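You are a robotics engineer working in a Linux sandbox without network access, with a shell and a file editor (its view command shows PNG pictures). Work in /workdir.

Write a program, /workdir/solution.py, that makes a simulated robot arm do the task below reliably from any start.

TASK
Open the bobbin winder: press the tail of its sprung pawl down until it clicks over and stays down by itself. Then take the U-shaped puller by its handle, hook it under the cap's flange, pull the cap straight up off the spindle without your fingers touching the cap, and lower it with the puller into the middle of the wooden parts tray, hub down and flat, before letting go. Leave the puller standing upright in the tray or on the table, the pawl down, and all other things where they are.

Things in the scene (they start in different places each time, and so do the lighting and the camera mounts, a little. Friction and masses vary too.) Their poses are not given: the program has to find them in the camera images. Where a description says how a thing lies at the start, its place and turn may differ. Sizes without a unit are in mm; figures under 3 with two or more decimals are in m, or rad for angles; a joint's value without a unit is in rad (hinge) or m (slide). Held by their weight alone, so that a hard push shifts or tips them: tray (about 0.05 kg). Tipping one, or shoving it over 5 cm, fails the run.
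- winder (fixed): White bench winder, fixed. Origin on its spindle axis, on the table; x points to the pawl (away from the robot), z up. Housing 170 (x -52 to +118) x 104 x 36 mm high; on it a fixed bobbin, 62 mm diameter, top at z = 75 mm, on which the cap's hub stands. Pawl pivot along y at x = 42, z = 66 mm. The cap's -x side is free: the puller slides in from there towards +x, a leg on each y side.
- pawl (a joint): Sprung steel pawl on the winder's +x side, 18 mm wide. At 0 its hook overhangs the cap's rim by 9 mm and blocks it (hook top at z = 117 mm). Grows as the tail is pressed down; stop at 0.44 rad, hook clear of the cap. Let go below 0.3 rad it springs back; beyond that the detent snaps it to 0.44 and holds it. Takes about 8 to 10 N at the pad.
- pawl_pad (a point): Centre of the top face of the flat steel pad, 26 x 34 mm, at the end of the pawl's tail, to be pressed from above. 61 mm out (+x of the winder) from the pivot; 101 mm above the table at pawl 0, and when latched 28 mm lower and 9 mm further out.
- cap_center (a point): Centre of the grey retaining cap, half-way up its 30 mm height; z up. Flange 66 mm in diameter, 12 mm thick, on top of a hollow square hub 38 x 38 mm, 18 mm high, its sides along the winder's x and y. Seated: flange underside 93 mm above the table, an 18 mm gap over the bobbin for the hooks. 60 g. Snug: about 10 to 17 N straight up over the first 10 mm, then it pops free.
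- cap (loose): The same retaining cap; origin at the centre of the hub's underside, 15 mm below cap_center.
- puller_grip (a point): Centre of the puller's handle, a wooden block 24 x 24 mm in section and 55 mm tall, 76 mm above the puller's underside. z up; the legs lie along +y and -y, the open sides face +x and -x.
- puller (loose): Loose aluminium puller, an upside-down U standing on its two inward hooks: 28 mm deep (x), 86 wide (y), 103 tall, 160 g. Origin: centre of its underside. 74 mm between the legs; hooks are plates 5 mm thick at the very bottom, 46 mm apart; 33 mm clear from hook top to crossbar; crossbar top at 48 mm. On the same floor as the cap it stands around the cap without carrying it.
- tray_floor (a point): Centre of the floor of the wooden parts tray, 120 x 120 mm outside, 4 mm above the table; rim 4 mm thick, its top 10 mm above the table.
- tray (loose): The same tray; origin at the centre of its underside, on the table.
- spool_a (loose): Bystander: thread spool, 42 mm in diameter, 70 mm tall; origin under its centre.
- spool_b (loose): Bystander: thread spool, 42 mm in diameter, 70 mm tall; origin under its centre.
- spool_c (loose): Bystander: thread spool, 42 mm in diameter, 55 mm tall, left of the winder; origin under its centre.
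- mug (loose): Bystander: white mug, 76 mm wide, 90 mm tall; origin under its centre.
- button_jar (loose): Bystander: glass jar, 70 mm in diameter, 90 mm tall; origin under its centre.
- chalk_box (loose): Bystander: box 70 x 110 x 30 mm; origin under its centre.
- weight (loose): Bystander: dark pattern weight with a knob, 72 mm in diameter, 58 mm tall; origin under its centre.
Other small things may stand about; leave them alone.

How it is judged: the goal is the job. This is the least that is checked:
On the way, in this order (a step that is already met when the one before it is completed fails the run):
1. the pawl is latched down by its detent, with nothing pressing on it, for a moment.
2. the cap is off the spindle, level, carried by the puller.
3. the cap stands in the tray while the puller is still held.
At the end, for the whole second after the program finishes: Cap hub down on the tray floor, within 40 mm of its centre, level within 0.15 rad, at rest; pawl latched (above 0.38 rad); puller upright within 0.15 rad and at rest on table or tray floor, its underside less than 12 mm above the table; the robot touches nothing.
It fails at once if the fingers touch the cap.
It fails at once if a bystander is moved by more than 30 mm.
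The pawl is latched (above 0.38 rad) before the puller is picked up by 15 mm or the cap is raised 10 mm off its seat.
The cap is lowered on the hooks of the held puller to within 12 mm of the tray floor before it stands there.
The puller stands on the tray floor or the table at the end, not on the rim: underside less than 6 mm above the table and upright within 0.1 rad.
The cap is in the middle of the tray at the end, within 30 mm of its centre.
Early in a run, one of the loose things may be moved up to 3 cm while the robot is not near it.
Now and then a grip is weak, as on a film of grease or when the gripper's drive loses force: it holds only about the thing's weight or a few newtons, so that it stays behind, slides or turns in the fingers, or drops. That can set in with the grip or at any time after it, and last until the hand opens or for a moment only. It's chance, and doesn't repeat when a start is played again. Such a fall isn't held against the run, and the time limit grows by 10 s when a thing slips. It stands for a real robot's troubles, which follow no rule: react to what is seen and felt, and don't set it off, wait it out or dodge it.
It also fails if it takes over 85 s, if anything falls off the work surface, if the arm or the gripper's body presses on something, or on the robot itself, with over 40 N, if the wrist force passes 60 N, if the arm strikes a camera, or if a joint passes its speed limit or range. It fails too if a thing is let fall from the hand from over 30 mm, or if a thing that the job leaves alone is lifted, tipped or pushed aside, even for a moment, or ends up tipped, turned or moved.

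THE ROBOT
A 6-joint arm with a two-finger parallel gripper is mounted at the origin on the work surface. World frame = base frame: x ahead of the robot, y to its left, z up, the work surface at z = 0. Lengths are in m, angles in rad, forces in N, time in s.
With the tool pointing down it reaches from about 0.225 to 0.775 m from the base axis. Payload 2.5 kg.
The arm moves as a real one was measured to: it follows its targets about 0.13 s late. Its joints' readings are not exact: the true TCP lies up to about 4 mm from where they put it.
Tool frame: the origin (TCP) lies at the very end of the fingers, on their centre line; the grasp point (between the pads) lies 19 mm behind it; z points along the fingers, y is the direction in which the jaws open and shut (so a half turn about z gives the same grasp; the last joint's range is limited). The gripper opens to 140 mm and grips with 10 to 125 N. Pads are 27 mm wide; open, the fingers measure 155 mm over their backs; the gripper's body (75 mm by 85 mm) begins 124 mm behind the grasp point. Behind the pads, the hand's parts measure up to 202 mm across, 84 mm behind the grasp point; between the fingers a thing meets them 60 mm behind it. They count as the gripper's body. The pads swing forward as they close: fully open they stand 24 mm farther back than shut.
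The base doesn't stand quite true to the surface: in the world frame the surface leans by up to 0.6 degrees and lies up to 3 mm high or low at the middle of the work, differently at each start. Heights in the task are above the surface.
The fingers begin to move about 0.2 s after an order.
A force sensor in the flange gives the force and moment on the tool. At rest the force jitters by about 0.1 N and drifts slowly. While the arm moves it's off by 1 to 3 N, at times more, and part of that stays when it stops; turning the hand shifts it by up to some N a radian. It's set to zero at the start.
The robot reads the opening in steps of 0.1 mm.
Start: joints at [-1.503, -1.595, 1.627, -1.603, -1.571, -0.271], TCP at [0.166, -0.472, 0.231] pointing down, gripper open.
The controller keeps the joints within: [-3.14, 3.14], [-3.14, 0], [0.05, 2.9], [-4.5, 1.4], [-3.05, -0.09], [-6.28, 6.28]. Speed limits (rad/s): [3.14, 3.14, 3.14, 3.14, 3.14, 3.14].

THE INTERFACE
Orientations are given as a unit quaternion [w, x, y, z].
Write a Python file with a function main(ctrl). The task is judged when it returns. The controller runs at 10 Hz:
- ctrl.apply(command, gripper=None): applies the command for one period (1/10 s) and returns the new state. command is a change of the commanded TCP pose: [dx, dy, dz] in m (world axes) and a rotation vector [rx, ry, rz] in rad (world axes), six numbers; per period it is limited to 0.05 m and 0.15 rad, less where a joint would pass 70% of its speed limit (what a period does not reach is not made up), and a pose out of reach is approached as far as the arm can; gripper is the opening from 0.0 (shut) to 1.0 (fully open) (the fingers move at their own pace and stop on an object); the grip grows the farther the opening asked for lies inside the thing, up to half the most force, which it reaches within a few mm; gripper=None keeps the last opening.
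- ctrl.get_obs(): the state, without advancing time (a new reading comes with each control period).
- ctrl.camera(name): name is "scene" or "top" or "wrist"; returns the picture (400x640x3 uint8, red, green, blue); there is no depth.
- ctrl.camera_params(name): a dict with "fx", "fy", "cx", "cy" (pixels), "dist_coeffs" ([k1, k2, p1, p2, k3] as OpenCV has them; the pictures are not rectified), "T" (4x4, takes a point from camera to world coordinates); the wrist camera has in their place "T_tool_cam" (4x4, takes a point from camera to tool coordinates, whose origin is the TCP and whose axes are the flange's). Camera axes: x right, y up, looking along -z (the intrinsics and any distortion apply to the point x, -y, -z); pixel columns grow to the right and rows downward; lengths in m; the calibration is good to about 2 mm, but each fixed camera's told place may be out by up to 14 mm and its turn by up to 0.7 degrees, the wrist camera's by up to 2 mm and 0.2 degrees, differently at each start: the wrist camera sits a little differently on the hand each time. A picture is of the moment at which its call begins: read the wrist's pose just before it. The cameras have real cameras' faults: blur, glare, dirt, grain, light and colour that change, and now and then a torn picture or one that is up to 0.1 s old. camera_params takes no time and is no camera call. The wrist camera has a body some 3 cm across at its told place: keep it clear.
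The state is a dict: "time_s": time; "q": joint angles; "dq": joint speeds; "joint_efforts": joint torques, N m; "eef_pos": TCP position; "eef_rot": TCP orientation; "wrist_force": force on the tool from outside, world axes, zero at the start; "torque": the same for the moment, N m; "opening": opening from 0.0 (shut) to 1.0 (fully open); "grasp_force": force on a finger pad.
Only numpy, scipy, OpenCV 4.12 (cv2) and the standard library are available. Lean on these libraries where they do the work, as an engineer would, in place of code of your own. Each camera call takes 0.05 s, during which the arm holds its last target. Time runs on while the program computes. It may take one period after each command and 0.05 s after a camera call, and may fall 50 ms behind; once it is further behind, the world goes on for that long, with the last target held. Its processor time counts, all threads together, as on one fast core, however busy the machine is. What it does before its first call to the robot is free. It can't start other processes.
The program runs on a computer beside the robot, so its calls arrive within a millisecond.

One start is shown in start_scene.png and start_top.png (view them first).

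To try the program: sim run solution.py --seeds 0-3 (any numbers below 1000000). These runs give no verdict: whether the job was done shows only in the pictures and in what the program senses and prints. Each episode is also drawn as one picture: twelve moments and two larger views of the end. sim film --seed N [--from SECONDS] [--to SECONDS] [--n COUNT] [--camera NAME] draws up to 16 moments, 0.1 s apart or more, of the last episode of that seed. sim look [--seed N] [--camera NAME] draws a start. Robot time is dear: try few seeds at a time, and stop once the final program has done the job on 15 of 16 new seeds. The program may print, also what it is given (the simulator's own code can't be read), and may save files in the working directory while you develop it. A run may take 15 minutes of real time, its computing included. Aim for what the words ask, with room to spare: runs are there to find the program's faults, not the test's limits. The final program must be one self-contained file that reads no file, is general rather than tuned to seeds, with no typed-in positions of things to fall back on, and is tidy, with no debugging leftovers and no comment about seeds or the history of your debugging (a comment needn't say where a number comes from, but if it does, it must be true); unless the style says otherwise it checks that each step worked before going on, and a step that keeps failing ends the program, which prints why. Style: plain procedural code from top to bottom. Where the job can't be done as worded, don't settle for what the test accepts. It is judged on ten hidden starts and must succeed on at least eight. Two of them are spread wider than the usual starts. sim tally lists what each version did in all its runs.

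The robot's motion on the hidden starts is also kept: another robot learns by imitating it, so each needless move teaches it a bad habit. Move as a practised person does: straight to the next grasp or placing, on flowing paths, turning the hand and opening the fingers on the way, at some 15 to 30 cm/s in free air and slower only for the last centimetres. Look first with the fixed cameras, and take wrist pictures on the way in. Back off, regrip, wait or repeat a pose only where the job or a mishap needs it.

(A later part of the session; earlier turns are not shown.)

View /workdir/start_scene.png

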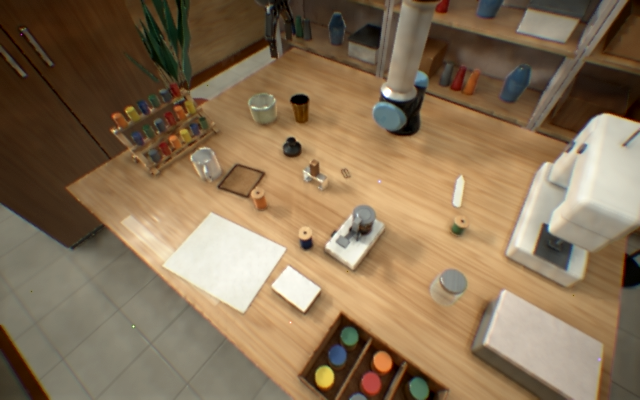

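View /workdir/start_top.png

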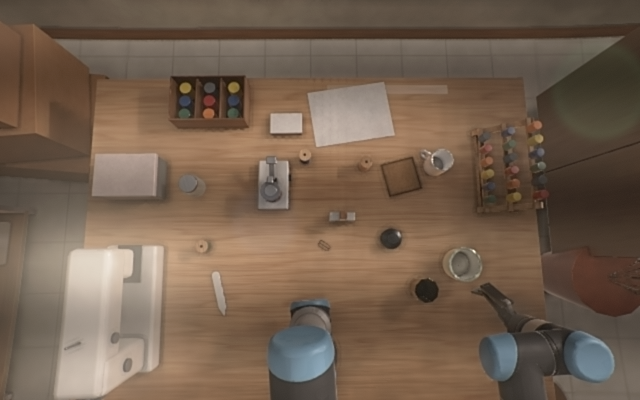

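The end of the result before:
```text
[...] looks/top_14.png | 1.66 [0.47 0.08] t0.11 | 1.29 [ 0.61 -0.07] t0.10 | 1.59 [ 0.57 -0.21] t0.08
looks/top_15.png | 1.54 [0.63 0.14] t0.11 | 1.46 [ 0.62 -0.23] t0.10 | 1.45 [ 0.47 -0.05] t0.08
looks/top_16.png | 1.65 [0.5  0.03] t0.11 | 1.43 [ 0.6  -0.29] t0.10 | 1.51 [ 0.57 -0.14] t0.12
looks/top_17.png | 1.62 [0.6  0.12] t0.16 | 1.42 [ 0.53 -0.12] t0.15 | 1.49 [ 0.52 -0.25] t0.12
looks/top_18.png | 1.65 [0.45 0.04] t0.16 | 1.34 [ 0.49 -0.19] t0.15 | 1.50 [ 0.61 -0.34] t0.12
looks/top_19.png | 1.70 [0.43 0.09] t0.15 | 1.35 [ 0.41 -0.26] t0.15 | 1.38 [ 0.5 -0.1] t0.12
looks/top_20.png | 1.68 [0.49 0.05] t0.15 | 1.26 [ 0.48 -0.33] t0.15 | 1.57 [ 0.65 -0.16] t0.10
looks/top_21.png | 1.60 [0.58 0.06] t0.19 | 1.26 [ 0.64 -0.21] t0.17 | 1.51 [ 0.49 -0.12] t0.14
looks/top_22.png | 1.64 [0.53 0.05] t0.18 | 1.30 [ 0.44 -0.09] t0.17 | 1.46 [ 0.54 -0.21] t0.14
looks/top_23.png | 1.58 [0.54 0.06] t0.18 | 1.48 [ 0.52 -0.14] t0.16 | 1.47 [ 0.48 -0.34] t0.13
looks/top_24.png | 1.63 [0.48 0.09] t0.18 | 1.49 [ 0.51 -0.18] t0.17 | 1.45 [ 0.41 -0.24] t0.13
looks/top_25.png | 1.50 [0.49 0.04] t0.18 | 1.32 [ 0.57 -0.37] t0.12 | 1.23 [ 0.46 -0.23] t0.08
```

```bash
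cd /workdir; time sim run dev.py --seeds 0; cat > plog.py <<'E'
import pickle,sys,numpy as np
log,pics,par=pickle.load(open('data/r%s.pkl'%sys.argv[1],'rb'))
a,b=(float(sys.argv[2]),float(sys.argv[3])) if len(sys.argv)>2 else (0,999)
np.set_printoptions(suppress=True,linewidth=200)
for c,g,o in log:
    if a<=o['time_s']<=b: print('%.2f'%o['time_s'],'cmd',np.round(c[:3]*1000,1),'p',np.round(o['eef_pos']*1000,1),'F',np.round(o['wrist_force'],1),'M',np.round(o['torque'],2),g,'%.1f %.1f'%(o['opening']*140,o['grasp_force']))
E
python3 plog.py 0
```

```text
seed 0: ran (22.17 s, 0.17 s of it while the program computed)
  peaks (forces smoothed over 0.04 s; joint_speed as a share of its limit): {'wrist_N': 28.49, 'joint_speed': 0.31}
  printed:
    survey winder [450.2 223.9   0. ] -20.6 1.51
    survey puller [ 590.2 -168.5    0. ] -7.5 1.53
    survey tray [ 426.5 -182.7    0. ] 10.0 1.53
       sight winder [437.9 225.3   5.6] -18.8 0.88 0.26
       sight winder [437.7 223.5   7.1] -18.7 0.85 0.25
       sight winder [437.6 222.3   8.8] -18.3 0.69 0.23
       sight winder [437.6 222.4   8.4] -18.7 0.56 0.3
    pawl [0.31616052985191345, 0.35814598202705383]
    pawl [0.36925843358039856, 0.38088420033454895]
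       sight puller [ 591.9 -157.3   -1.4] -10.7 0.84 0.41
       sight tray [ 418.5 -184.9    1.4] 11.4 0.88 0.43
       sight puller [ 589.3 -156.1   -1.9] -14.9 0.82 0.33
       sight tray [ 418.  -185.6    1.4] 11.5 0.74 0.46
       sight puller [ 592.1 -152.9   -1.4] -6.6 0.84 0.34
       sight tray [ 417.8 -186.1    1.3] 11.4 0.6 0.49
       sight puller [ 5.912e+02 -1.534e+02 -4.000e-01] -6.1 0.85 0.35
       sight puller [ 5.909e+02 -1.535e+02 -5.000e-01] -6.2 0.82 0.47
       hand 8.4667 [ -0.4  -0.1 -56.8] [0.  0.1 0. ] 0.52
       hand 9.2167 [ -0.3  -0.7 -56.2] [0.  0.6 0. ] 0.38
       hand 9.5667 [ -0.2  -0.7 -56.2] [0.  0.5 0. ] 0.39
       hand 9.9167 [ -0.2  -0.7 -56.1] [0.  0.5 0. ] 0.39
       hand 10.2667 [ -0.1  -0.7 -56.1] [0.  0.1 0.1] 0.44
       hand 10.6167 [ -0.   -0.8 -56.7] [ 0.  -0.4  0. ] 0.25
       hand 10.9667 [ -0.   -0.7 -56.5] [ 0.  -0.3  0.1] 0.3
       hand 11.7167 [ -0.1  -0.7 -56.4] [ 0.  -0.3  0. ] 0.27
       sight winder [437.6 224.5   6.5] -18.9 0.93 0.48
       hand 11.8667 [  0.6  -0.7 -56.4] [ 0.  -1.1  0. ] 0.32
       sight winder [438.3 224.1   6.3] -18.9 0.93 0.52
       hand 12.0167 [  1.   -0.7 -56.5] [ 0.  -1.5  0. ] 0.35
       sight winder [438.4 223.9   5.9] -18.9 0.94 0.5
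       hand 12.1667 [  1.2  -0.7 -56.3] [ 0.  -1.6  0. ] 0.36
       sight winder [438.  224.4   7.5] -19.1 0.94 0.45
       hand 14.8167 [ -0.1  -0.7 -55.9] [ 0.  -0.2  0. ] 0.45
       cap [ 1.1  1.3 -0. ] 0.13
       sight tray [ 419.7 -181.     1.9] 11.5 0.86 0.4
       hand 15.1667 [ -0.3  -0.7 -56.2] [ 0.  -0.   0.1] 0.42
       cap [0.  1.3 0. ] 0.09
       sight tray [ 420.  -182.7    1.2] 11.3 0.88 0.4
       hand 15.5167 [ -0.2  -0.9 -56.3] [ 0.  -0.1  0. ] 0.29
       cap [4.5 0.9 0. ] 0.04
       sight tray [ 420.3 -184.5    0.9] 10.8 0.89 0.5
       hand 15.8667 [ -0.2  -0.9 -56. ] [0. 0. 0.] 0.38
       cap [ 1.4 -4.5  0. ] 0.06
       sight tray [ 419.8 -184.     3.4] 10.8 0.89 0.51
       hand 16.2167 [ -0.6  -0.9 -55.9] [0.  0.5 0. ] 0.46
       cap [ 2.4 -4.6 -0. ] 0.07
       sight tray [ 419.3 -184.6    4.1] 11.3 0.88 0.52
       hand 16.5667 [ -0.   -0.8 -55.6] [0.  0.1 0.1] 0.53
       cap [-0.7  5.2  0. ] 0.14
       sight tray [ 420.3 -184.2    6.8] 11.6 0.7 0.42
    saved r0
seed 0 drawn, picture: /workdir/pics/film_4_0.png
1 run
0.32 cmd [ 3.5  6.  -0.7] p [ 166.6 -470.8  231.1] F [-1.  -1.   0.7] M [-0.1   0.07 -0.  ] 0.0 140.0 0.0
0.42 cmd [ 6.9 12.1 -1.4] p [ 169.5 -465.8  230.4] F [-1.8 -1.2 -0.4] M [-0.13  0.08 -0.02] 0.0 140.0 0.0
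0.52 cmd [10.4 18.1 -2.1] p [ 175.6 -455.3  229.2] F [-1.4 -0.7 -1.4] M [-0.13  0.11 -0.  ] 0.0 117.6 0.0
0.62 cmd [13.8 24.2 -2.8] p [ 185.2 -438.8  227.4] F [-2.8 -0.5 -1.1] M [-0.13  0.12 -0.01] 0.0 92.7 0.0
0.72 cmd [13.8 24.2 -2.8] p [ 197.8 -417.1  225. ] F [-2.5 -0.9 -1.1] M [-0.01  0.08  0.01] 0.0 67.7 0.0
0.82 cmd [13.8 24.2 -2.8] p [ 211.4 -393.5  222.3] F [-3.8  0.1  0.8] M [ 0.02  0.06 -0.  ] 0.0 42.6 0.0
0.92 cmd [13.8 24.2 -2.8] p [ 225.2 -369.5  219.6] F [-2.2 -1.1 -2. ] M [-0.01  0.07  0.01] 0.0 17.7 0.0
1.02 cmd [13.8 24.2 -2.8] p [ 239.1 -345.3  216.8] F [-0.9  0.1 -0.4] M [-0.01  0.08 -0.  ] 0.0 0.1 0.0
1.12 cmd [13.8 24.2 -2.8] p [ 253.  -321.2  214. ] F [-3.6  0.7 -0.4] M [0.   0.1  0.01] 0.0 0.0 0.0
1.22 cmd [13.8 24.2 -2.8] p [ 266.8 -297.   211.1] F [-0.9  0.2 -1.6] M [-0.01  0.08 -0.01] 0.0 0.0 0.0
1.32 cmd [13.8 24.2 -2.8] p [ 280.7 -272.9  208.3] F [-4.7  0.1 -1.4] M [0.02 0.1  0.01] 0.0 0.0 0.0
1.42 cmd [13.8 24.2 -2.8] p [ 294.5 -248.7  205.5] F [-4.  -0.2 -1.7] M [-0.    0.11  0.01] 0.0 0.0 0.0
1.52 cmd [13.8 24.2 -2.8] p [ 308.4 -224.6  202.7] F [-2.8  0.9 -0.2] M [-0.02  0.12  0.03] 0.0 0.0 0.0
1.62 cmd [13.8 24.2 -2.8] p [ 322.2 -200.4  199.9] F [-3.7  0.4  0.9] M [-0.02  0.11  0.01] 0.0 0.0 0.0
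1.72 cmd [13.8 24.2 -2.8] p [ 336.  -176.3  197.2] F [-2.8  1.4 -0.9] M [-0.01  0.12  0.02] 0.0 0.0 0.0
1.82 cmd [13.8 24.2 -2.8] p [ 349.8 -152.1  194.3] F [-4.  -0.1 -1.5] M [-0.01  0.12  0.02] 0.0 0.0 0.0
1.92 cmd [13.8 24.2 -2.8] p [ 363.6 -128.   191.6] F [-2.6 -0.5  0.3] M [-0.    0.13  0.03] 0.0 0.0 0.0
2.02 cmd [13.8 24.2 -2.8] p [ 377.4 -103.9  188.8] F [-4.4 -0.8 -0. ] M [-0.01  0.17  0.02] 0.0 0.0 0.0
2.12 cmd [13.8 24.2 -2.8] p [391.2 -79.7 186. ] F [-5.6 -1.3  0.9] M [-0.03  0.17  0.02] 0.0 0.0 0.0
2.22 cmd [13.8 24.2 -2.8] p [405.  -55.6 183.3] F [-6.5 -2.3 -0.3] M [-0.06  0.19  0.03] 0.0 0.0 0.0
2.32 cmd [13.8 24.2 -2.8] p [418.8 -31.4 180.5] F [-5.3  0.3  1.6] M [-0.04  0.17  0.01] 0.0 0.0 0.0
2.42 cmd [13.8 24.2 -2.8] p [432.6  -7.2 177.8] F [-4.4 -0.8  0. ] M [-0.04  0.18  0.03] 0.0 0.0 0.0
2.57 cmd [12.3 25.1 -2. ] p [448.8  22.4 174.3] F [-4.9 -2.4  0.3] M [-0.15  0.23  0.02] 0.0 0.0 0.0
2.67 cmd [12.3 25.1 -2. ] p [459.6  43.2 172.7] F [-5.3 -1.2 -0.8] M [-0.08  0.2   0.04] 0.0 0.0 0.0
2.82 cmd [12.4 25.  -1.7] p [473.8  72.5 170.3] F [-5.4 -1.8  0.1] M [-0.16  0.25  0.04] 0.0 0.0 0.0
2.92 cmd [12.4 25.  -1.7] p [484.4  93.3 169. ] F [-4.  -1.4 -0.7] M [-0.06  0.21  0.04] 0.0 0.0 0.0
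3.07 cmd [11.7 23.5 -1.6] p [498.5 122.4 166.9] F [-5.4 -1.8 -0.1] M [-0.17  0.22  0.02] 0.0 0.0 0.0
3.22 cmd [ 9.2 18.5 -1.3] p [510.1 146.1 165.2] F [-6.  -3.   0.7] M [-0.11  0.24  0.05] 0.0 0.0 0.0
3.32 cmd [ 9.1 15.1 -7.4] p [518.2 161.5 163.5] F [-4.7 -3.   0.6] M [-0.02  0.2   0.04] 0.0 0.0 0.0
3.42 cmd [  7.1   9.2 -10.5] p [526.8 176.3 157.7] F [-6.4 -1.3  0.7] M [0.05 0.17 0.03] 0.0 0.0 0.0
3.52 cmd [  3.4   3.3 -11.4] p [533.9 186.7 148.4] F [-4.5 -0.  -0.7] M [0.07 0.13 0.03] 0.0 0.0 0.0
3.62 cmd [ -1.   -2.2 -11.8] p [537.9 191.6 137.3] F [-5.1 -1.5 -1.4] M [0.04 0.11 0.03] 0.0 0.0 0.0
3.72 cmd [-1.6 -2.  -6.8] p [538.4 191.7 126.3] F [-5.1 -1.3 -1.1] M [-0.01  0.14  0.03] 0.0 0.0 0.0
3.82 cmd [ 0.6 -0.2 -4. ] p [537.6 190.4 118.4] F [-3.9 -1.6 -0.2] M [-0.05  0.18  0.03] 0.0 0.0 0.0
3.92 cmd [ 0.6 -0.2 -4. ] p [537.7 189.7 113.3] F [-5.1 -0.6 -0.7] M [0.   0.2  0.03] 0.0 0.0 0.0
4.02 cmd [ 0.6 -0.2 -4. ] p [538.2 189.5 109.1] F [-5.7  0.3  0.5] M [0.01 0.17 0.05] 0.0 0.0 0.0
4.12 cmd [ 0.6 -0.2 -4. ] p [539.3 189.1 105.6] F [-2.7 -3.7  9.1] M [-0.63 -0.4   0.03] 0.0 0.0 4.5
4.22 cmd [ 0.6 -0.2 -4. ] p [540.8 188.6 102.4] F [ 3.1 -4.9 11.2] M [-1.25 -2.32  0.06] 0.0 0.0 5.7
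4.32 cmd [ 0.3 -0.1 -2. ] p [542.1 188.2  99.1] F [ 5.5 -5.2  9. ] M [-1.42 -3.29  0.07] 0.0 -0.0 5.2
4.42 cmd [ 0.3 -0.1 -2. ] p [541.3 188.4  95.8] F [-2.6 -1.5  3.1] M [-0.34 -0.89  0.03] 0.0 -0.0 1.8
4.52 cmd [ 0.1 -0.   5. ] p [540.7 188.5  93.8] F [-4.2 -1.5  0.5] M [-0.08 -0.09  0.03] 0.0 -0.0 0.5
4.62 cmd [-0.2  0.1 12. ] p [540.3 188.6  97.2] F [-6.9 -1.1 -0.4] M [0.09 0.56 0.04] 0.0 -0.0 0.6
4.72 cmd [-0.4  0.1 19. ] p [540.1 188.8 107.4] F [-8.4 -0.8  2.3] M [0.32 1.29 0.04] 0.0 -0.0 1.8
4.82 cmd [-0.1  0.  19.6] p [540.3 188.8 123.7] F [-4.7 -1.6 -1.7] M [-0.03  0.16  0.03] 0.0 -0.0 0.0
4.92 cmd [ 0.7 -5.8 15.7] p [540.4 188.  142.1] F [-4.2 -0.4 -0.1] M [0.06 0.16 0.01] 0.4 -0.0 0.0
5.02 cmd [  1.5 -11.4  11.7] p [541.  183.4 158.4] F [-4.7 -0.9 -0.6] M [0.09 0.2  0.05] 0.4 -0.0 0.0
5.12 cmd [  2.3 -16.9   7.5] p [542.3 173.5 171.1] F [-6.6 -0.4 -0.7] M [0.07 0.21 0.03] 0.4 22.3 0.0
5.22 cmd [  3.1 -22.3   3. ] p [544.5 158.1 179.7] F [-4.1 -1.5  0.8] M [0.07 0.2  0.04] 0.4 47.3 0.0
5.37 cmd [  3.9 -27.4  -1.7] p [547.9 132.9 184.7] F [-6.4  0.5  0.7] M [0.2  0.23 0.05] 0.4 56.0 0.0
5.47 cmd [  3.9 -27.7  -1.9] p [551.1 110.9 184.1] F [-6.8 -0.4  0.1] M [0.08 0.22 0.04] 0.4 56.0 0.0
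5.62 cmd [  3.9 -27.7  -1.9] p [555.5  78.9 182.1] F [-6.9  0.3  0.1] M [0.12 0.25 0.04] 0.4 56.0 0.0
5.72 cmd [  3.9 -27.7  -1.9] p [558.8  56.  180.6] F [-4.9 -2.6  0.9] M [0.03 0.19 0.04] 0.4 56.0 0.0
5.87 cmd [  4.4 -27.6  -2.2] p [563.4  23.7 178.3] F [-5.5 -1.5  0.4] M [0.13 0.22 0.06] 0.4 56.0 0.0
5.97 cmd [  4.4 -27.6  -2.2] p [567.1   0.7 176.5] F [-4.4 -0.7  1.7] M [0.03 0.2  0.04] 0.4 56.0 0.0
6.12 cmd [  3.9 -27.6  -2.4] p [572.  -31.5 173.8] F [-6.2  0.1 -0.4] M [0.11 0.21 0.04] 0.4 56.0 0.0
6.22 cmd [  3.9 -27.6  -2.4] p [575.5 -54.4 172. ] F [-6.  -3.3  0.5] M [0.02 0.19 0.03] 0.4 56.0 0.0
6.37 cmd [  4.4 -24.7  -1.9] p [579.9 -86.3 169.2] F [-6.1 -0.8 -0.5] M [0.1  0.21 0.04] 0.4 56.0 0.0
6.47 cmd [  3.4 -19.2  -1.5] p [ 583.5 -106.6  167.7] F [-6.9 -1.9 -0.3] M [-0.04  0.2   0.04] 0.4 56.0 0.0
6.57 cmd [  2.8 -16.   -7.7] p [ 586.9 -126.3  165.3] F [-7.  -2.7 -0.1] M [-0.09  0.2   0.05] 0.4 56.0 0.0
6.67 cmd [  1.7  -9.7 -10.7] p [ 589.8 -142.7  159.1] F [-4.3 -1.8  0.2] M [-0.12  0.18  0.04] 0.4 56.0 0.0
6.82 cmd [  0.4  -2.9 -11.3] p [ 591.9 -156.2  147.4] F [-5.7 -2.2 -0. ] M [-0.1   0.21  0.04] 0.4 56.0 0.0
6.92 cmd [ -0.8   4.  -11.8] p [ 592.4 -159.   138.2] F [-7.  -2.2  1.3] M [-0.16  0.16  0.06] 0.4 56.0 0.0
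7.07 cmd [ -0.6   3.3 -12. ] p [ 591.9 -156.9  124.5] F [-6.5 -2.1  1.1] M [-0.08  0.21  0.06] 0.4 56.0 0.0
7.17 cmd [  0.   0. -12.] p [ 591.6 -154.7  114.7] F [-5.5 -0.4  2. ] M [-0.01  0.19  0.04] 0.4 56.0 0.0
7.27 cmd [  0.   0. -12.] p [ 591.4 -153.8  103.2] F [-6.4 -0.8  0.4] M [-0.02  0.22  0.04] 0.4 56.0 0.0
7.37 cmd [  0.   0. -12.] p [ 591.4 -153.6   91.2] F [-5.5 -1.6  0.6] M [-0.03  0.19  0.05] 0.4 56.0 0.0
7.47 cmd [  0.    0.  -11.9] p [ 591.3 -153.6   79.3] F [-5.9 -1.2 -0.1] M [-0.06  0.18  0.05] 0.4 56.0 0.0
7.57 cmd [ 0.   0.  -6.3] p [ 591.2 -153.5   68. ] F [-5.7 -1.5 -1. ] M [-0.06  0.21  0.05] 0.4 56.0 0.0
7.67 cmd [ 0.   0.  -0.4] p [ 591.1 -153.4   60.7] F [-6.1 -1.4 -1.3] M [-0.04  0.2   0.04] 0.4 56.0 0.0
7.77 cmd [0. 0. 0.] p [ 591.2 -153.4   58.2] F [-5.5 -1.4 -0.4] M [-0.05  0.18  0.04] 0.08 56.0 0.0
7.87 cmd [0. 0. 0.] p [ 591.2 -153.4   57.6] F [-5.4 -1.7  0.2] M [-0.04  0.19  0.04] 0.08 56.0 0.0
7.97 cmd [0. 0. 0.] p [ 591.2 -153.4   57.5] F [-5.5 -1.8 -0. ] M [-0.05  0.19  0.05] 0.08 33.6 0.0
8.07 cmd [0. 0. 0.] p [ 591.4 -153.6   57.7] F [-5.2 -2.1  2.6] M [-0.12  0.15  0.03] 0.08 22.8 61.1
8.17 cmd [0. 0. 0.] p [ 591.4 -153.6   57.7] F [-5.2 -2.   2.3] M [-0.09  0.15  0.03] 0.08 22.8 61.1
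8.27 cmd [0. 0. 0.] p [ 591.4 -153.6   57.7] F [-5.2 -1.8  2.3] M [-0.09  0.13  0.05] 0.08 22.8 61.1
8.37 cmd [0. 0. 0.] p [ 591.4 -153.6   57.7] F [-5.1 -2.1  2.2] M [-0.09  0.14  0.04] 0.08 22.8 61.1
8.47 cmd [0. 0. 0.] p [ 591.4 -153.6   57.8] F [-5.2 -2.   2.4] M [-0.08  0.14  0.04] 0.08 22.8 61.1
8.62 cmd [0. 0. 7.] p [ 591.  -153.4   58.3] F [-5.6 -2.8 -3.2] M [-0.07  0.21  0.04] 0.08 22.8 60.8
8.72 cmd [ 0.  0. 14.] p [ 590.9 -153.3   63.7] F [-5.5 -2.5 -2.6] M [-0.07  0.2   0.04] 0.08 22.8 60.8
8.82 cmd [ 0.  0. 21.] p [ 591.  -153.4   75.9] F [-6.4 -1.1 -4.7] M [-0.04  0.23  0.06] 0.08 22.8 60.8
8.92 cmd [ 0.  0. 28.] p [ 591.2 -153.5   95. ] F [-6.8 -2.1 -2.4] M [-0.06  0.21  0.04] 0.08 22.8 60.8
9.02 cmd [ 0.   0.  23.3] p [ 591.5 -153.6  119.6] F [-6.6 -2.3 -1.9] M [-0.08  0.21  0.06] 0.08 22.8 60.8
9.12 cmd [-2.8  4.9 19.1] p [ 591.2 -153.1  143.4] F [-6.5 -3.4 -0.5] M [-0.15  0.13  0.04] 0.08 22.8 60.8
9.22 cmd [-5.6  9.6 14.8] p [ 588.9 -149.1  163.5] F [-6.4 -4.  -3. ] M [-0.17  0.16  0.04] 0.08 22.8 60.8
9.37 cmd [-8.2 14.3 10.3] p [ 583.  -138.8  182.9] F [-5.1 -2.8 -2.8] M [-0.23  0.11  0.04] 0.08 22.8 60.8
9.47 cmd [-10.9  18.8   5.6] p [ 576.  -127.1  191.5] F [-4.2 -4.  -1.8] M [-0.23  0.08  0.02] 0.08 22.8 60.8
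9.57 cmd [-13.4  23.2   0.7] p [ 566.3 -109.8  197.9] F [-4.5 -3.2 -1. ] M [-0.16  0.13  0.04] 0.08 22.8 60.8
9.72 cmd [-14.   24.2  -0.5] p [551.2 -83.7 200.8] F [-5.5 -3.5 -2.8] M [-0.27  0.07  0.02] 0.08 22.8 60.9
9.82 cmd [-14.   24.2  -0.5] p [539.7 -63.6 200.6] F [-4.3 -1.9 -2.6] M [-0.1   0.12  0.03] 0.08 22.8 60.8
9.92 cmd [-14.   24.2  -0.5] p [526.3 -40.3 200.2] F [-5.2 -1.1 -2.7] M [-0.07  0.16  0.03] 0.08 22.8 60.8
10.07 cmd [-14.   24.2  -0.5] p [509.5 -11.3 199.8] F [-4.  -2.  -3.2] M [-0.24  0.07  0.03] 0.08 22.8 60.9
10.17 cmd [-14.   24.2  -0.5] p [497.7   9.1 199.1] F [-5.3 -0.3 -3.2] M [-0.13  0.12  0.03] 0.08 22.8 60.9
10.27 cmd [-14.   24.2  -0.5] p [484.3  32.4 198.7] F [-6.3 -2.4 -3. ] M [-0.07  0.16  0.02] 0.08 22.8 60.8
10.42 cmd [-14.   24.2  -0.5] p [467.4  61.4 198.1] F [-4.5 -2.3 -1.2] M [-0.23  0.07  0.04] 0.08 22.8 60.9
10.52 cmd [-14.   24.2  -0.5] p [455.7  81.8 197.5] F [-4.5 -2.8 -2.2] M [-0.11  0.14  0.03] 0.08 22.8 60.9
10.62 cmd [-14.   24.2  -0.5] p [442.4 105.2 197. ] F [-4.5 -2.8 -2.1] M [-0.04  0.19  0.03] 0.08 22.8 60.9
10.77 cmd [-14.   24.2  -0.5] p [425.4 134.1 196.4] F [-5.4 -3.3 -1.5] M [-0.2   0.09  0.03] 0.08 22.8 60.9
10.87 cmd [-14.   24.2  -0.5] p [413.8 154.5 195.9] F [-6.2 -3.4 -2.1] M [-0.12  0.14  0.03] 0.08 22.8 60.9
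10.97 cmd [-13.4  23.2  -0.5] p [400.5 177.7 195.4] F [-4.  -1.2 -2.4] M [-0.02  0.16  0.03] 0.08 22.8 60.9
11.12 cmd [-10.6  18.3  -0.4] p [384.3 205.1 194.8] F [-5.8 -3.2 -2.6] M [-0.12  0.15  0.04] 0.08 22.8 60.9
11.22 cmd [-7.7 14.  -5.1] p [375.5 220.6 193.9] F [-6.6 -0.6 -3.4] M [-0.01  0.23  0.03] 0.08 22.8 60.9
11.32 cmd [-4.7  9.3 -9.3] p [367.6 234.8 189.7] F [-5.7 -2.1 -1.2] M [0.06 0.21 0.02] 0.08 22.8 60.9
11.42 cmd [ -1.4   4.1 -12.6] p [362.2 245.  181.6] F [-5.4 -2.2 -2.7] M [0.09 0.26 0.03] 0.08 22.8 60.9
11.52 cmd [  2.2  -2.  -13. ] p [360.  250.3 170.4] F [-5.6 -0.7 -2.1] M [0.12 0.27 0.03] 0.08 22.8 60.9
11.62 cmd [ 1.3 -1.3 -7.6] p [360.5 250.6 158.5] F [-5.9 -1.5 -1.8] M [0.01 0.19 0.03] 0.08 22.8 60.9
11.72 cmd [ 5.3 -2.  -1.9] p [362.  249.5 149.9] F [-5.1 -1.6 -2.1] M [0.01 0.23 0.02] 0.08 22.8 60.9
11.87 cmd [ 6.1 -0.8 -0.2] p [367.2 247.6 145.5] F [-6.6 -1.1 -2.7] M [-0.03  0.27  0.03] 0.08 22.8 60.9
12.02 cmd [ 5.6 -2.1 -0.1] p [373.1 246.4 144.7] F [-6.  -2.1 -2.9] M [-0.03  0.25  0.02] 0.08 22.8 60.9
12.17 cmd [ 5.7 -1.9  0. ] p [378.8 244.5 144.6] F [-6.1 -1.  -3. ] M [0.   0.26 0.04] 0.08 22.8 60.9
12.32 cmd [ 5.7 -1.9  0. ] p [384.5 242.6 144.5] F [-5.8  0.  -2.1] M [0.05 0.28 0.03] 0.08 22.8 60.9
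12.42 cmd [ 4.7 -1.6  0. ] p [389.  241.  144.6] F [-6.8 -0.2 -2.5] M [-0.03  0.22  0.04] 0.08 22.8 60.9
12.52 cmd [ 4.7 -1.6  0. ] p [393.8 239.4 144.5] F [-5.3 -0.1 -2.4] M [0.   0.19 0.04] 0.08 22.8 60.9
12.62 cmd [ 4.7 -1.6  0. ] p [398.5 237.8 144.5] F [-5.9 -0.7 -1.5] M [-0.    0.2   0.04] 0.08 22.8 60.9
12.72 cmd [ 4.7 -1.6  0. ] p [403.3 236.2 144.5] F [-5.8 -1.  -2.4] M [-0.02  0.18  0.05] 0.08 22.8 60.9
12.82 cmd [ 4.7 -1.6  0. ] p [408.  234.5 144.6] F [-5.6 -1.1 -2.2] M [-0.    0.18  0.03] 0.08 22.8 60.9
12.92 cmd [ 4.7 -1.6  0. ] p [412.7 232.9 144.5] F [-5.8 -1.8 -2.2] M [-0.03  0.21  0.04] 0.08 22.8 60.9
13.02 cmd [ 4.7 -1.6  0. ] p [417.5 231.3 144.5] F [-4.7 -2.  -2.5] M [-0.02  0.18  0.03] 0.08 22.8 60.9
13.12 cmd [ 4.7 -1.6  0. ] p [422.2 229.7 144.5] F [-6.2 -0.3 -1.7] M [-0.01  0.21  0.05] 0.08 22.8 60.9
13.22 cmd [ 4.7 -1.6  0. ] p [427.  228.  144.5] F [-5.6 -1.3 -1.9] M [-0.03  0.19  0.05] 0.08 22.8 60.9
13.32 cmd [ 4.7 -1.6  0. ] p [431.6 226.4 144.5] F [-6.1 -1.5 -1.7] M [-0.01  0.24  0.06] 0.08 22.8 60.9
13.42 cmd [ 1.  -0.3  0. ] p [435.9 225.  144.6] F [-5.7 -0.  -1.7] M [-0.01  0.16  0.05] 0.08 22.8 60.9
13.52 cmd [0. 0. 0.] p [437.9 224.3 144.5] F [-6.1 -0.  -1.6] M [-0.01  0.17  0.05] 0.08 22.8 60.9
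13.62 cmd [0.  0.  2.5] p [438.4 224.1 144.8] F [-5.8 -0.8 -2.7] M [-0.01  0.19  0.04] 0.08 22.8 60.9
13.72 cmd [0.  0.  2.5] p [438.6 224.  146.5] F [-5.3 -0.8 -2.8] M [-0.03  0.19  0.04] 0.08 22.8 60.9
13.82 cmd [0.  0.  2.5] p [438.6 224.  148.8] F [-5.  -0.8 -7.9] M [0.2  0.07 0.03] 0.08 22.8 60.9
13.92 cmd [0.  0.  2.5] p [438.4 224.  151. ] F [-5.6 -1.3 -7.9] M [0.01 0.02 0.04] 0.08 22.8 61.0
14.02 cmd [0.  0.  2.5] p [438.  223.8 152.6] F [ -0.2  -0.5 -26.7] M [ 0.23 -1.63  0.06] 0.08 22.7 61.6
14.12 cmd [0.  0.  2.5] p [437.8 223.7 154.7] F [ -3.5  -1.4 -21.4] M [-0.05 -0.33  0.04] 0.08 22.7 62.2
14.22 cmd [0.  0.  2.5] p [438.  223.9 157.8] F [ -5.8  -1.1 -10.8] M [0.06 0.54 0.03] 0.08 22.7 63.4
14.32 cmd [0.  0.  2.5] p [438.1 224.  160.7] F [-6.5 -0.8 -7.3] M [0.11 0.65 0.02] 0.08 22.7 63.6
14.42 cmd [0. 0. 2.] p [438.3 224.1 163.4] F [-6.1 -0.9 -6. ] M [0.19 0.77 0.02] 0.08 22.7 64.0
14.52 cmd [0. 0. 9.] p [438.2 224.1 166.5] F [-7.2  0.  -5.9] M [0.36 1.13 0.02] 0.08 22.7 64.0
14.62 cmd [ 0.  0. 15.] p [438.  224.1 173.9] F [-7.4 -0.9 -5. ] M [0.25 0.97 0.02] 0.08 22.7 64.2
14.72 cmd [ 0.   0.  11.5] p [438.2 224.3 186.3] F [-9.4 -0.1 -3.1] M [0.56 1.73 0.01] 0.08 22.7 64.7
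14.82 cmd [-0.3 -6.3  8.4] p [438.3 223.5 198. ] F [-8.8  1.1 -2.2] M [0.56 1.39 0.02] 0.08 22.7 64.7
14.97 cmd [ -0.6 -12.5   5.3] p [438.5 217.1 209.4] F [-6.   0.1 -1.6] M [0.16 0.2  0.04] 0.08 22.7 64.8
15.07 cmd [ -0.9 -18.7   1.9] p [438.  206.9 214. ] F [-5.8  0.6 -0.9] M [0.15 0.19 0.04] 0.08 22.7 64.8
15.17 cmd [ -1.1 -24.8  -1.5] p [437.4 190.  216.5] F [-6.9  1.3 -1.1] M [0.15 0.21 0.05] 0.08 22.7 64.9
15.32 cmd [ -1.1 -24.9  -1.7] p [436.2 162.9 216.1] F [-6.9  0.1 -2.4] M [0.18 0.22 0.05] 0.08 22.7 64.8
15.42 cmd [ -1.1 -24.9  -1.7] p [435.3 142.2 214.9] F [-6.2 -1.7  0.1] M [0.07 0.21 0.05] 0.08 22.7 64.8
15.52 cmd [ -1.1 -24.9  -1.7] p [434.3 118.3 213.2] F [-7.6 -2.2 -1.8] M [-0.05  0.23  0.05] 0.08 22.7 64.8
15.67 cmd [ -1.1 -24.9  -1.7] p [432.8  88.5 211.3] F [-4.7 -0.9 -2.7] M [0.14 0.21 0.04] 0.08 22.7 64.8
15.77 cmd [ -1.1 -24.9  -1.7] p [432.   67.6 209.9] F [-6.  -1.8 -2.2] M [0.01 0.23 0.06] 0.08 22.7 64.8
15.87 cmd [ -1.1 -24.9  -1.7] p [431.   43.7 208.2] F [-5.1 -0.7 -2.9] M [-0.03  0.21  0.05] 0.08 22.7 64.8
16.02 cmd [ -1.1 -24.9  -1.7] p [429.5  13.8 206.2] F [-7.  -2.2 -2.1] M [0.1  0.23 0.05] 0.08 22.7 64.8
16.12 cmd [ -1.1 -24.9  -1.7] p [428.6  -7.1 204.8] F [-5.7 -2.  -1.3] M [0.01 0.22 0.06] 0.08 22.7 64.8
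16.22 cmd [ -1.1 -24.9  -1.7] p [427.6 -31.  203.2] F [-6.5 -2.9 -1.9] M [-0.04  0.25  0.05] 0.08 22.7 64.8
16.37 cmd [ -1.1 -24.9  -1.2] p [426.1 -60.9 201.2] F [-6.8 -3.3 -2.2] M [0.11 0.24 0.06] 0.08 22.7 64.8
16.47 cmd [ -1.1 -24.9  -1.2] p [425.3 -81.8 200.2] F [-7.3 -2.6 -1.4] M [-0.02  0.21  0.05] 0.08 22.7 64.8
16.57 cmd [ -1.1 -24.9  -1.2] p [ 424.3 -105.7  199. ] F [-7.4 -2.5 -2. ] M [-0.07  0.25  0.06] 0.08 22.7 64.8
16.72 cmd [ -0.9 -20.2  -0.7] p [ 422.7 -135.1  197.5] F [-7.  -1.1 -2.9] M [-0.    0.24  0.06] 0.08 22.7 64.8
16.82 cmd [ -0.8 -17.7  -7.2] p [ 422.  -152.5  196.1] F [-6.4 -2.7 -0.3] M [-0.12  0.23  0.06] 0.08 22.7 64.8
16.92 cmd [ -0.6 -12.1 -11.5] p [ 421.2 -169.7  190.4] F [-6.4 -3.8 -2. ] M [-0.2   0.22  0.06] 0.08 22.7 64.8
17.02 cmd [ -0.2  -5.3 -13. ] p [ 420.5 -182.7  180.4] F [-7.3 -3.8 -0.5] M [-0.23  0.25  0.07] 0.08 22.7 64.8
17.12 cmd [  0.1   1.6 -14.1] p [ 420.1 -189.7  168. ] F [-6.7 -3.8 -0.2] M [-0.28  0.24  0.06] 0.08 22.7 64.8
17.22 cmd [  0.3   6.5 -15. ] p [ 420.1 -190.1  154.4] F [-6.8 -4.9 -1.8] M [-0.26  0.23  0.07] 0.08 22.7 64.8
17.32 cmd [  0.    0.5 -15. ] p [ 420.2 -186.6  139.7] F [-7.5 -3.3 -1.6] M [-0.05  0.24  0.07] 0.08 22.7 64.8
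17.42 cmd [  0.   0. -15.] p [ 420.3 -184.8  124.9] F [-7.5 -3.2 -3. ] M [-0.07  0.23  0.07] 0.08 22.7 64.8
17.52 cmd [  0.    0.  -13.5] p [ 420.3 -184.2  110.1] F [-6.7 -2.1 -3.6] M [-0.1   0.26  0.06] 0.08 22.7 64.8
17.62 cmd [ 0.   0.  -7.9] p [ 420.2 -184.    96.8] F [-6.6 -2.8 -2.7] M [-0.12  0.26  0.07] 0.08 22.7 64.8
17.72 cmd [ 0.  0. -4.] p [ 420.1 -183.9   87.5] F [-7.9 -2.1 -2.1] M [-0.08  0.23  0.07] 0.08 22.7 64.8
17.82 cmd [ 0.  0. -4.] p [ 420.1 -184.    82. ] F [-6.9 -3.4 -1.4] M [-0.09  0.23  0.06] 0.08 22.7 64.8
17.92 cmd [ 0.  0. -4.] p [ 420.1 -184.    77.6] F [-6.2 -2.8 -1.6] M [-0.1   0.23  0.06] 0.08 22.7 64.8
18.02 cmd [ 0.  0. -1.] p [ 420.1 -184.    73.9] F [-6.8 -3.3 -1.8] M [-0.1   0.21  0.05] 0.08 22.7 64.8
18.12 cmd [ 0.  0. -1.] p [ 420.1 -184.    72. ] F [-6.2 -3.1 -1.5] M [-0.1   0.21  0.06] 0.08 22.7 64.8
18.22 cmd [ 0.  0. -1.] p [ 420.1 -184.    70.7] F [-7.2 -4.1 -1.9] M [-0.1   0.24  0.06] 0.08 22.7 64.8
18.32 cmd [ 0.  0. -1.] p [ 420.1 -184.    69.7] F [-6.6 -4.3 -1.8] M [-0.14  0.23  0.07] 0.08 22.7 64.8
18.42 cmd [ 0.  0. -1.] p [ 420.1 -184.    68.7] F [-7.  -4.2 -1.3] M [-0.14  0.24  0.05] 0.08 22.7 64.8
18.52 cmd [ 0.  0. -1.] p [ 420.1 -184.    67.7] F [-6.7 -4.1 -1. ] M [-0.12  0.23  0.07] 0.08 22.7 64.8
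18.62 cmd [ 0.  0. -1.] p [ 420.1 -184.    66.7] F [-7.1 -3.5 -1.4] M [-0.11  0.25  0.07] 0.08 22.7 64.8
18.72 cmd [ 0.  0. -1.] p [ 420.1 -184.    65.6] F [-7.3 -3.6 -1.6] M [-0.11  0.26  0.07] 0.08 22.7 64.8
18.82 cmd [ 0.  0. -1.] p [ 420.1 -184.    64.7] F [-7.1 -2.8 -1.8] M [-0.11  0.24  0.06] 0.08 22.7 64.8
18.92 cmd [ 0.  0. -1.] p [ 420.1 -184.    63.7] F [-6.  -3.9 -1.6] M [-0.13  0.2   0.06] 0.08 22.7 64.8
19.02 cmd [ 0.  0. -1.] p [ 420.1 -184.    62.7] F [-6.4 -4.4 -1.9] M [-0.13  0.23  0.06] 0.08 22.7 64.8
19.12 cmd [ 0.  0. -1.] p [ 420.1 -184.    61.7] F [-6.4 -3.5 -1.1] M [-0.11  0.21  0.05] 0.08 22.7 64.8
19.22 cmd [ 0.  0. -1.] p [ 420.6 -184.3   61.3] F [-9.3 -1.3 16.9] M [0.92 1.14 0.08] 0.08 22.7 66.6
19.32 cmd [0. 0. 0.] p [ 421.  -184.6   61.2] F [-10.9  -1.   26.1] M [1.47 1.63 0.07] 0.08 22.7 67.4
19.42 cmd [0. 0. 0.] p [ 421.2 -184.7   61.1] F [-10.8  -1.4  27.6] M [1.53 1.63 0.08] 0.08 22.7 67.4
19.52 cmd [0. 0. 0.] p [ 421.3 -184.8   61.1] F [-10.4  -1.3  27.8] M [1.52 1.57 0.07] 0.4 22.7 67.3
19.62 cmd [0. 0. 0.] p [ 421.3 -184.8   61.1] F [-10.3  -1.2  28. ] M [1.53 1.58 0.09] 0.4 22.7 67.3
19.72 cmd [0. 0. 0.] p [ 420.3 -184.1   59.7] F [-7.2 -3.7  0.4] M [-0.1   0.24  0.06] 0.4 45.1 0.0
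19.82 cmd [0. 0. 0.] p [ 420.3 -184.1   59.6] F [-6.9 -3.8  0.6] M [-0.11  0.22  0.07] 0.4 56.0 0.0
19.92 cmd [0. 0. 0.] p [ 420.2 -184.    59.5] F [-6.8 -3.7  0.4] M [-0.1   0.23  0.07] 0.4 56.0 0.0
20.02 cmd [0. 0. 7.] p [ 420.1 -183.9   60.4] F [-7.  -3.1 -1.4] M [-0.1   0.24  0.06] 0.4 56.0 0.0
20.12 cmd [ 0.  0. 14.] p [ 420.1 -183.9   66. ] F [-6.6 -3.6 -1.8] M [-0.11  0.25  0.06] 0.4 56.0 0.0
20.22 cmd [ 0.  0. 20.] p [ 420.2 -184.    78.1] F [-8.  -4.4 -1.4] M [-0.15  0.23  0.07] 0.4 56.0 0.0
20.32 cmd [ 0.  0. 20.] p [ 420.3 -184.2   95.6] F [-5.7 -3.3 -1. ] M [-0.12  0.21  0.06] 0.4 56.0 0.0
20.42 cmd [ 0.   0.  15.4] p [ 420.5 -184.3  114.6] F [-5.8 -3.2 -0.6] M [-0.11  0.18  0.05] 0.4 56.0 0.0
20.52 cmd [0.  0.  9.8] p [ 420.6 -184.4  130.7] F [-7.9 -3.9  0.4] M [-0.12  0.24  0.04] 0.4 56.0 0.0
20.62 cmd [0.  0.  3.7] p [ 420.5 -184.3  141.8] F [-5.8 -3.6 -0.6] M [-0.12  0.21  0.05] 0.4 56.0 0.0
20.72 cmd [0. 0. 0.] p [ 420.4 -184.2  147.4] F [-6.5 -3.4 -0.6] M [-0.1   0.21  0.05] 0.4 56.0 0.0
20.82 cmd [0. 0. 0.] p [ 420.3 -184.1  149.1] F [-7.2 -3.5 -0.1] M [-0.11  0.25  0.06] 0.4 56.0 0.0

real	0m47.030s
user	0m0.037s
sys	0m0.000s
```

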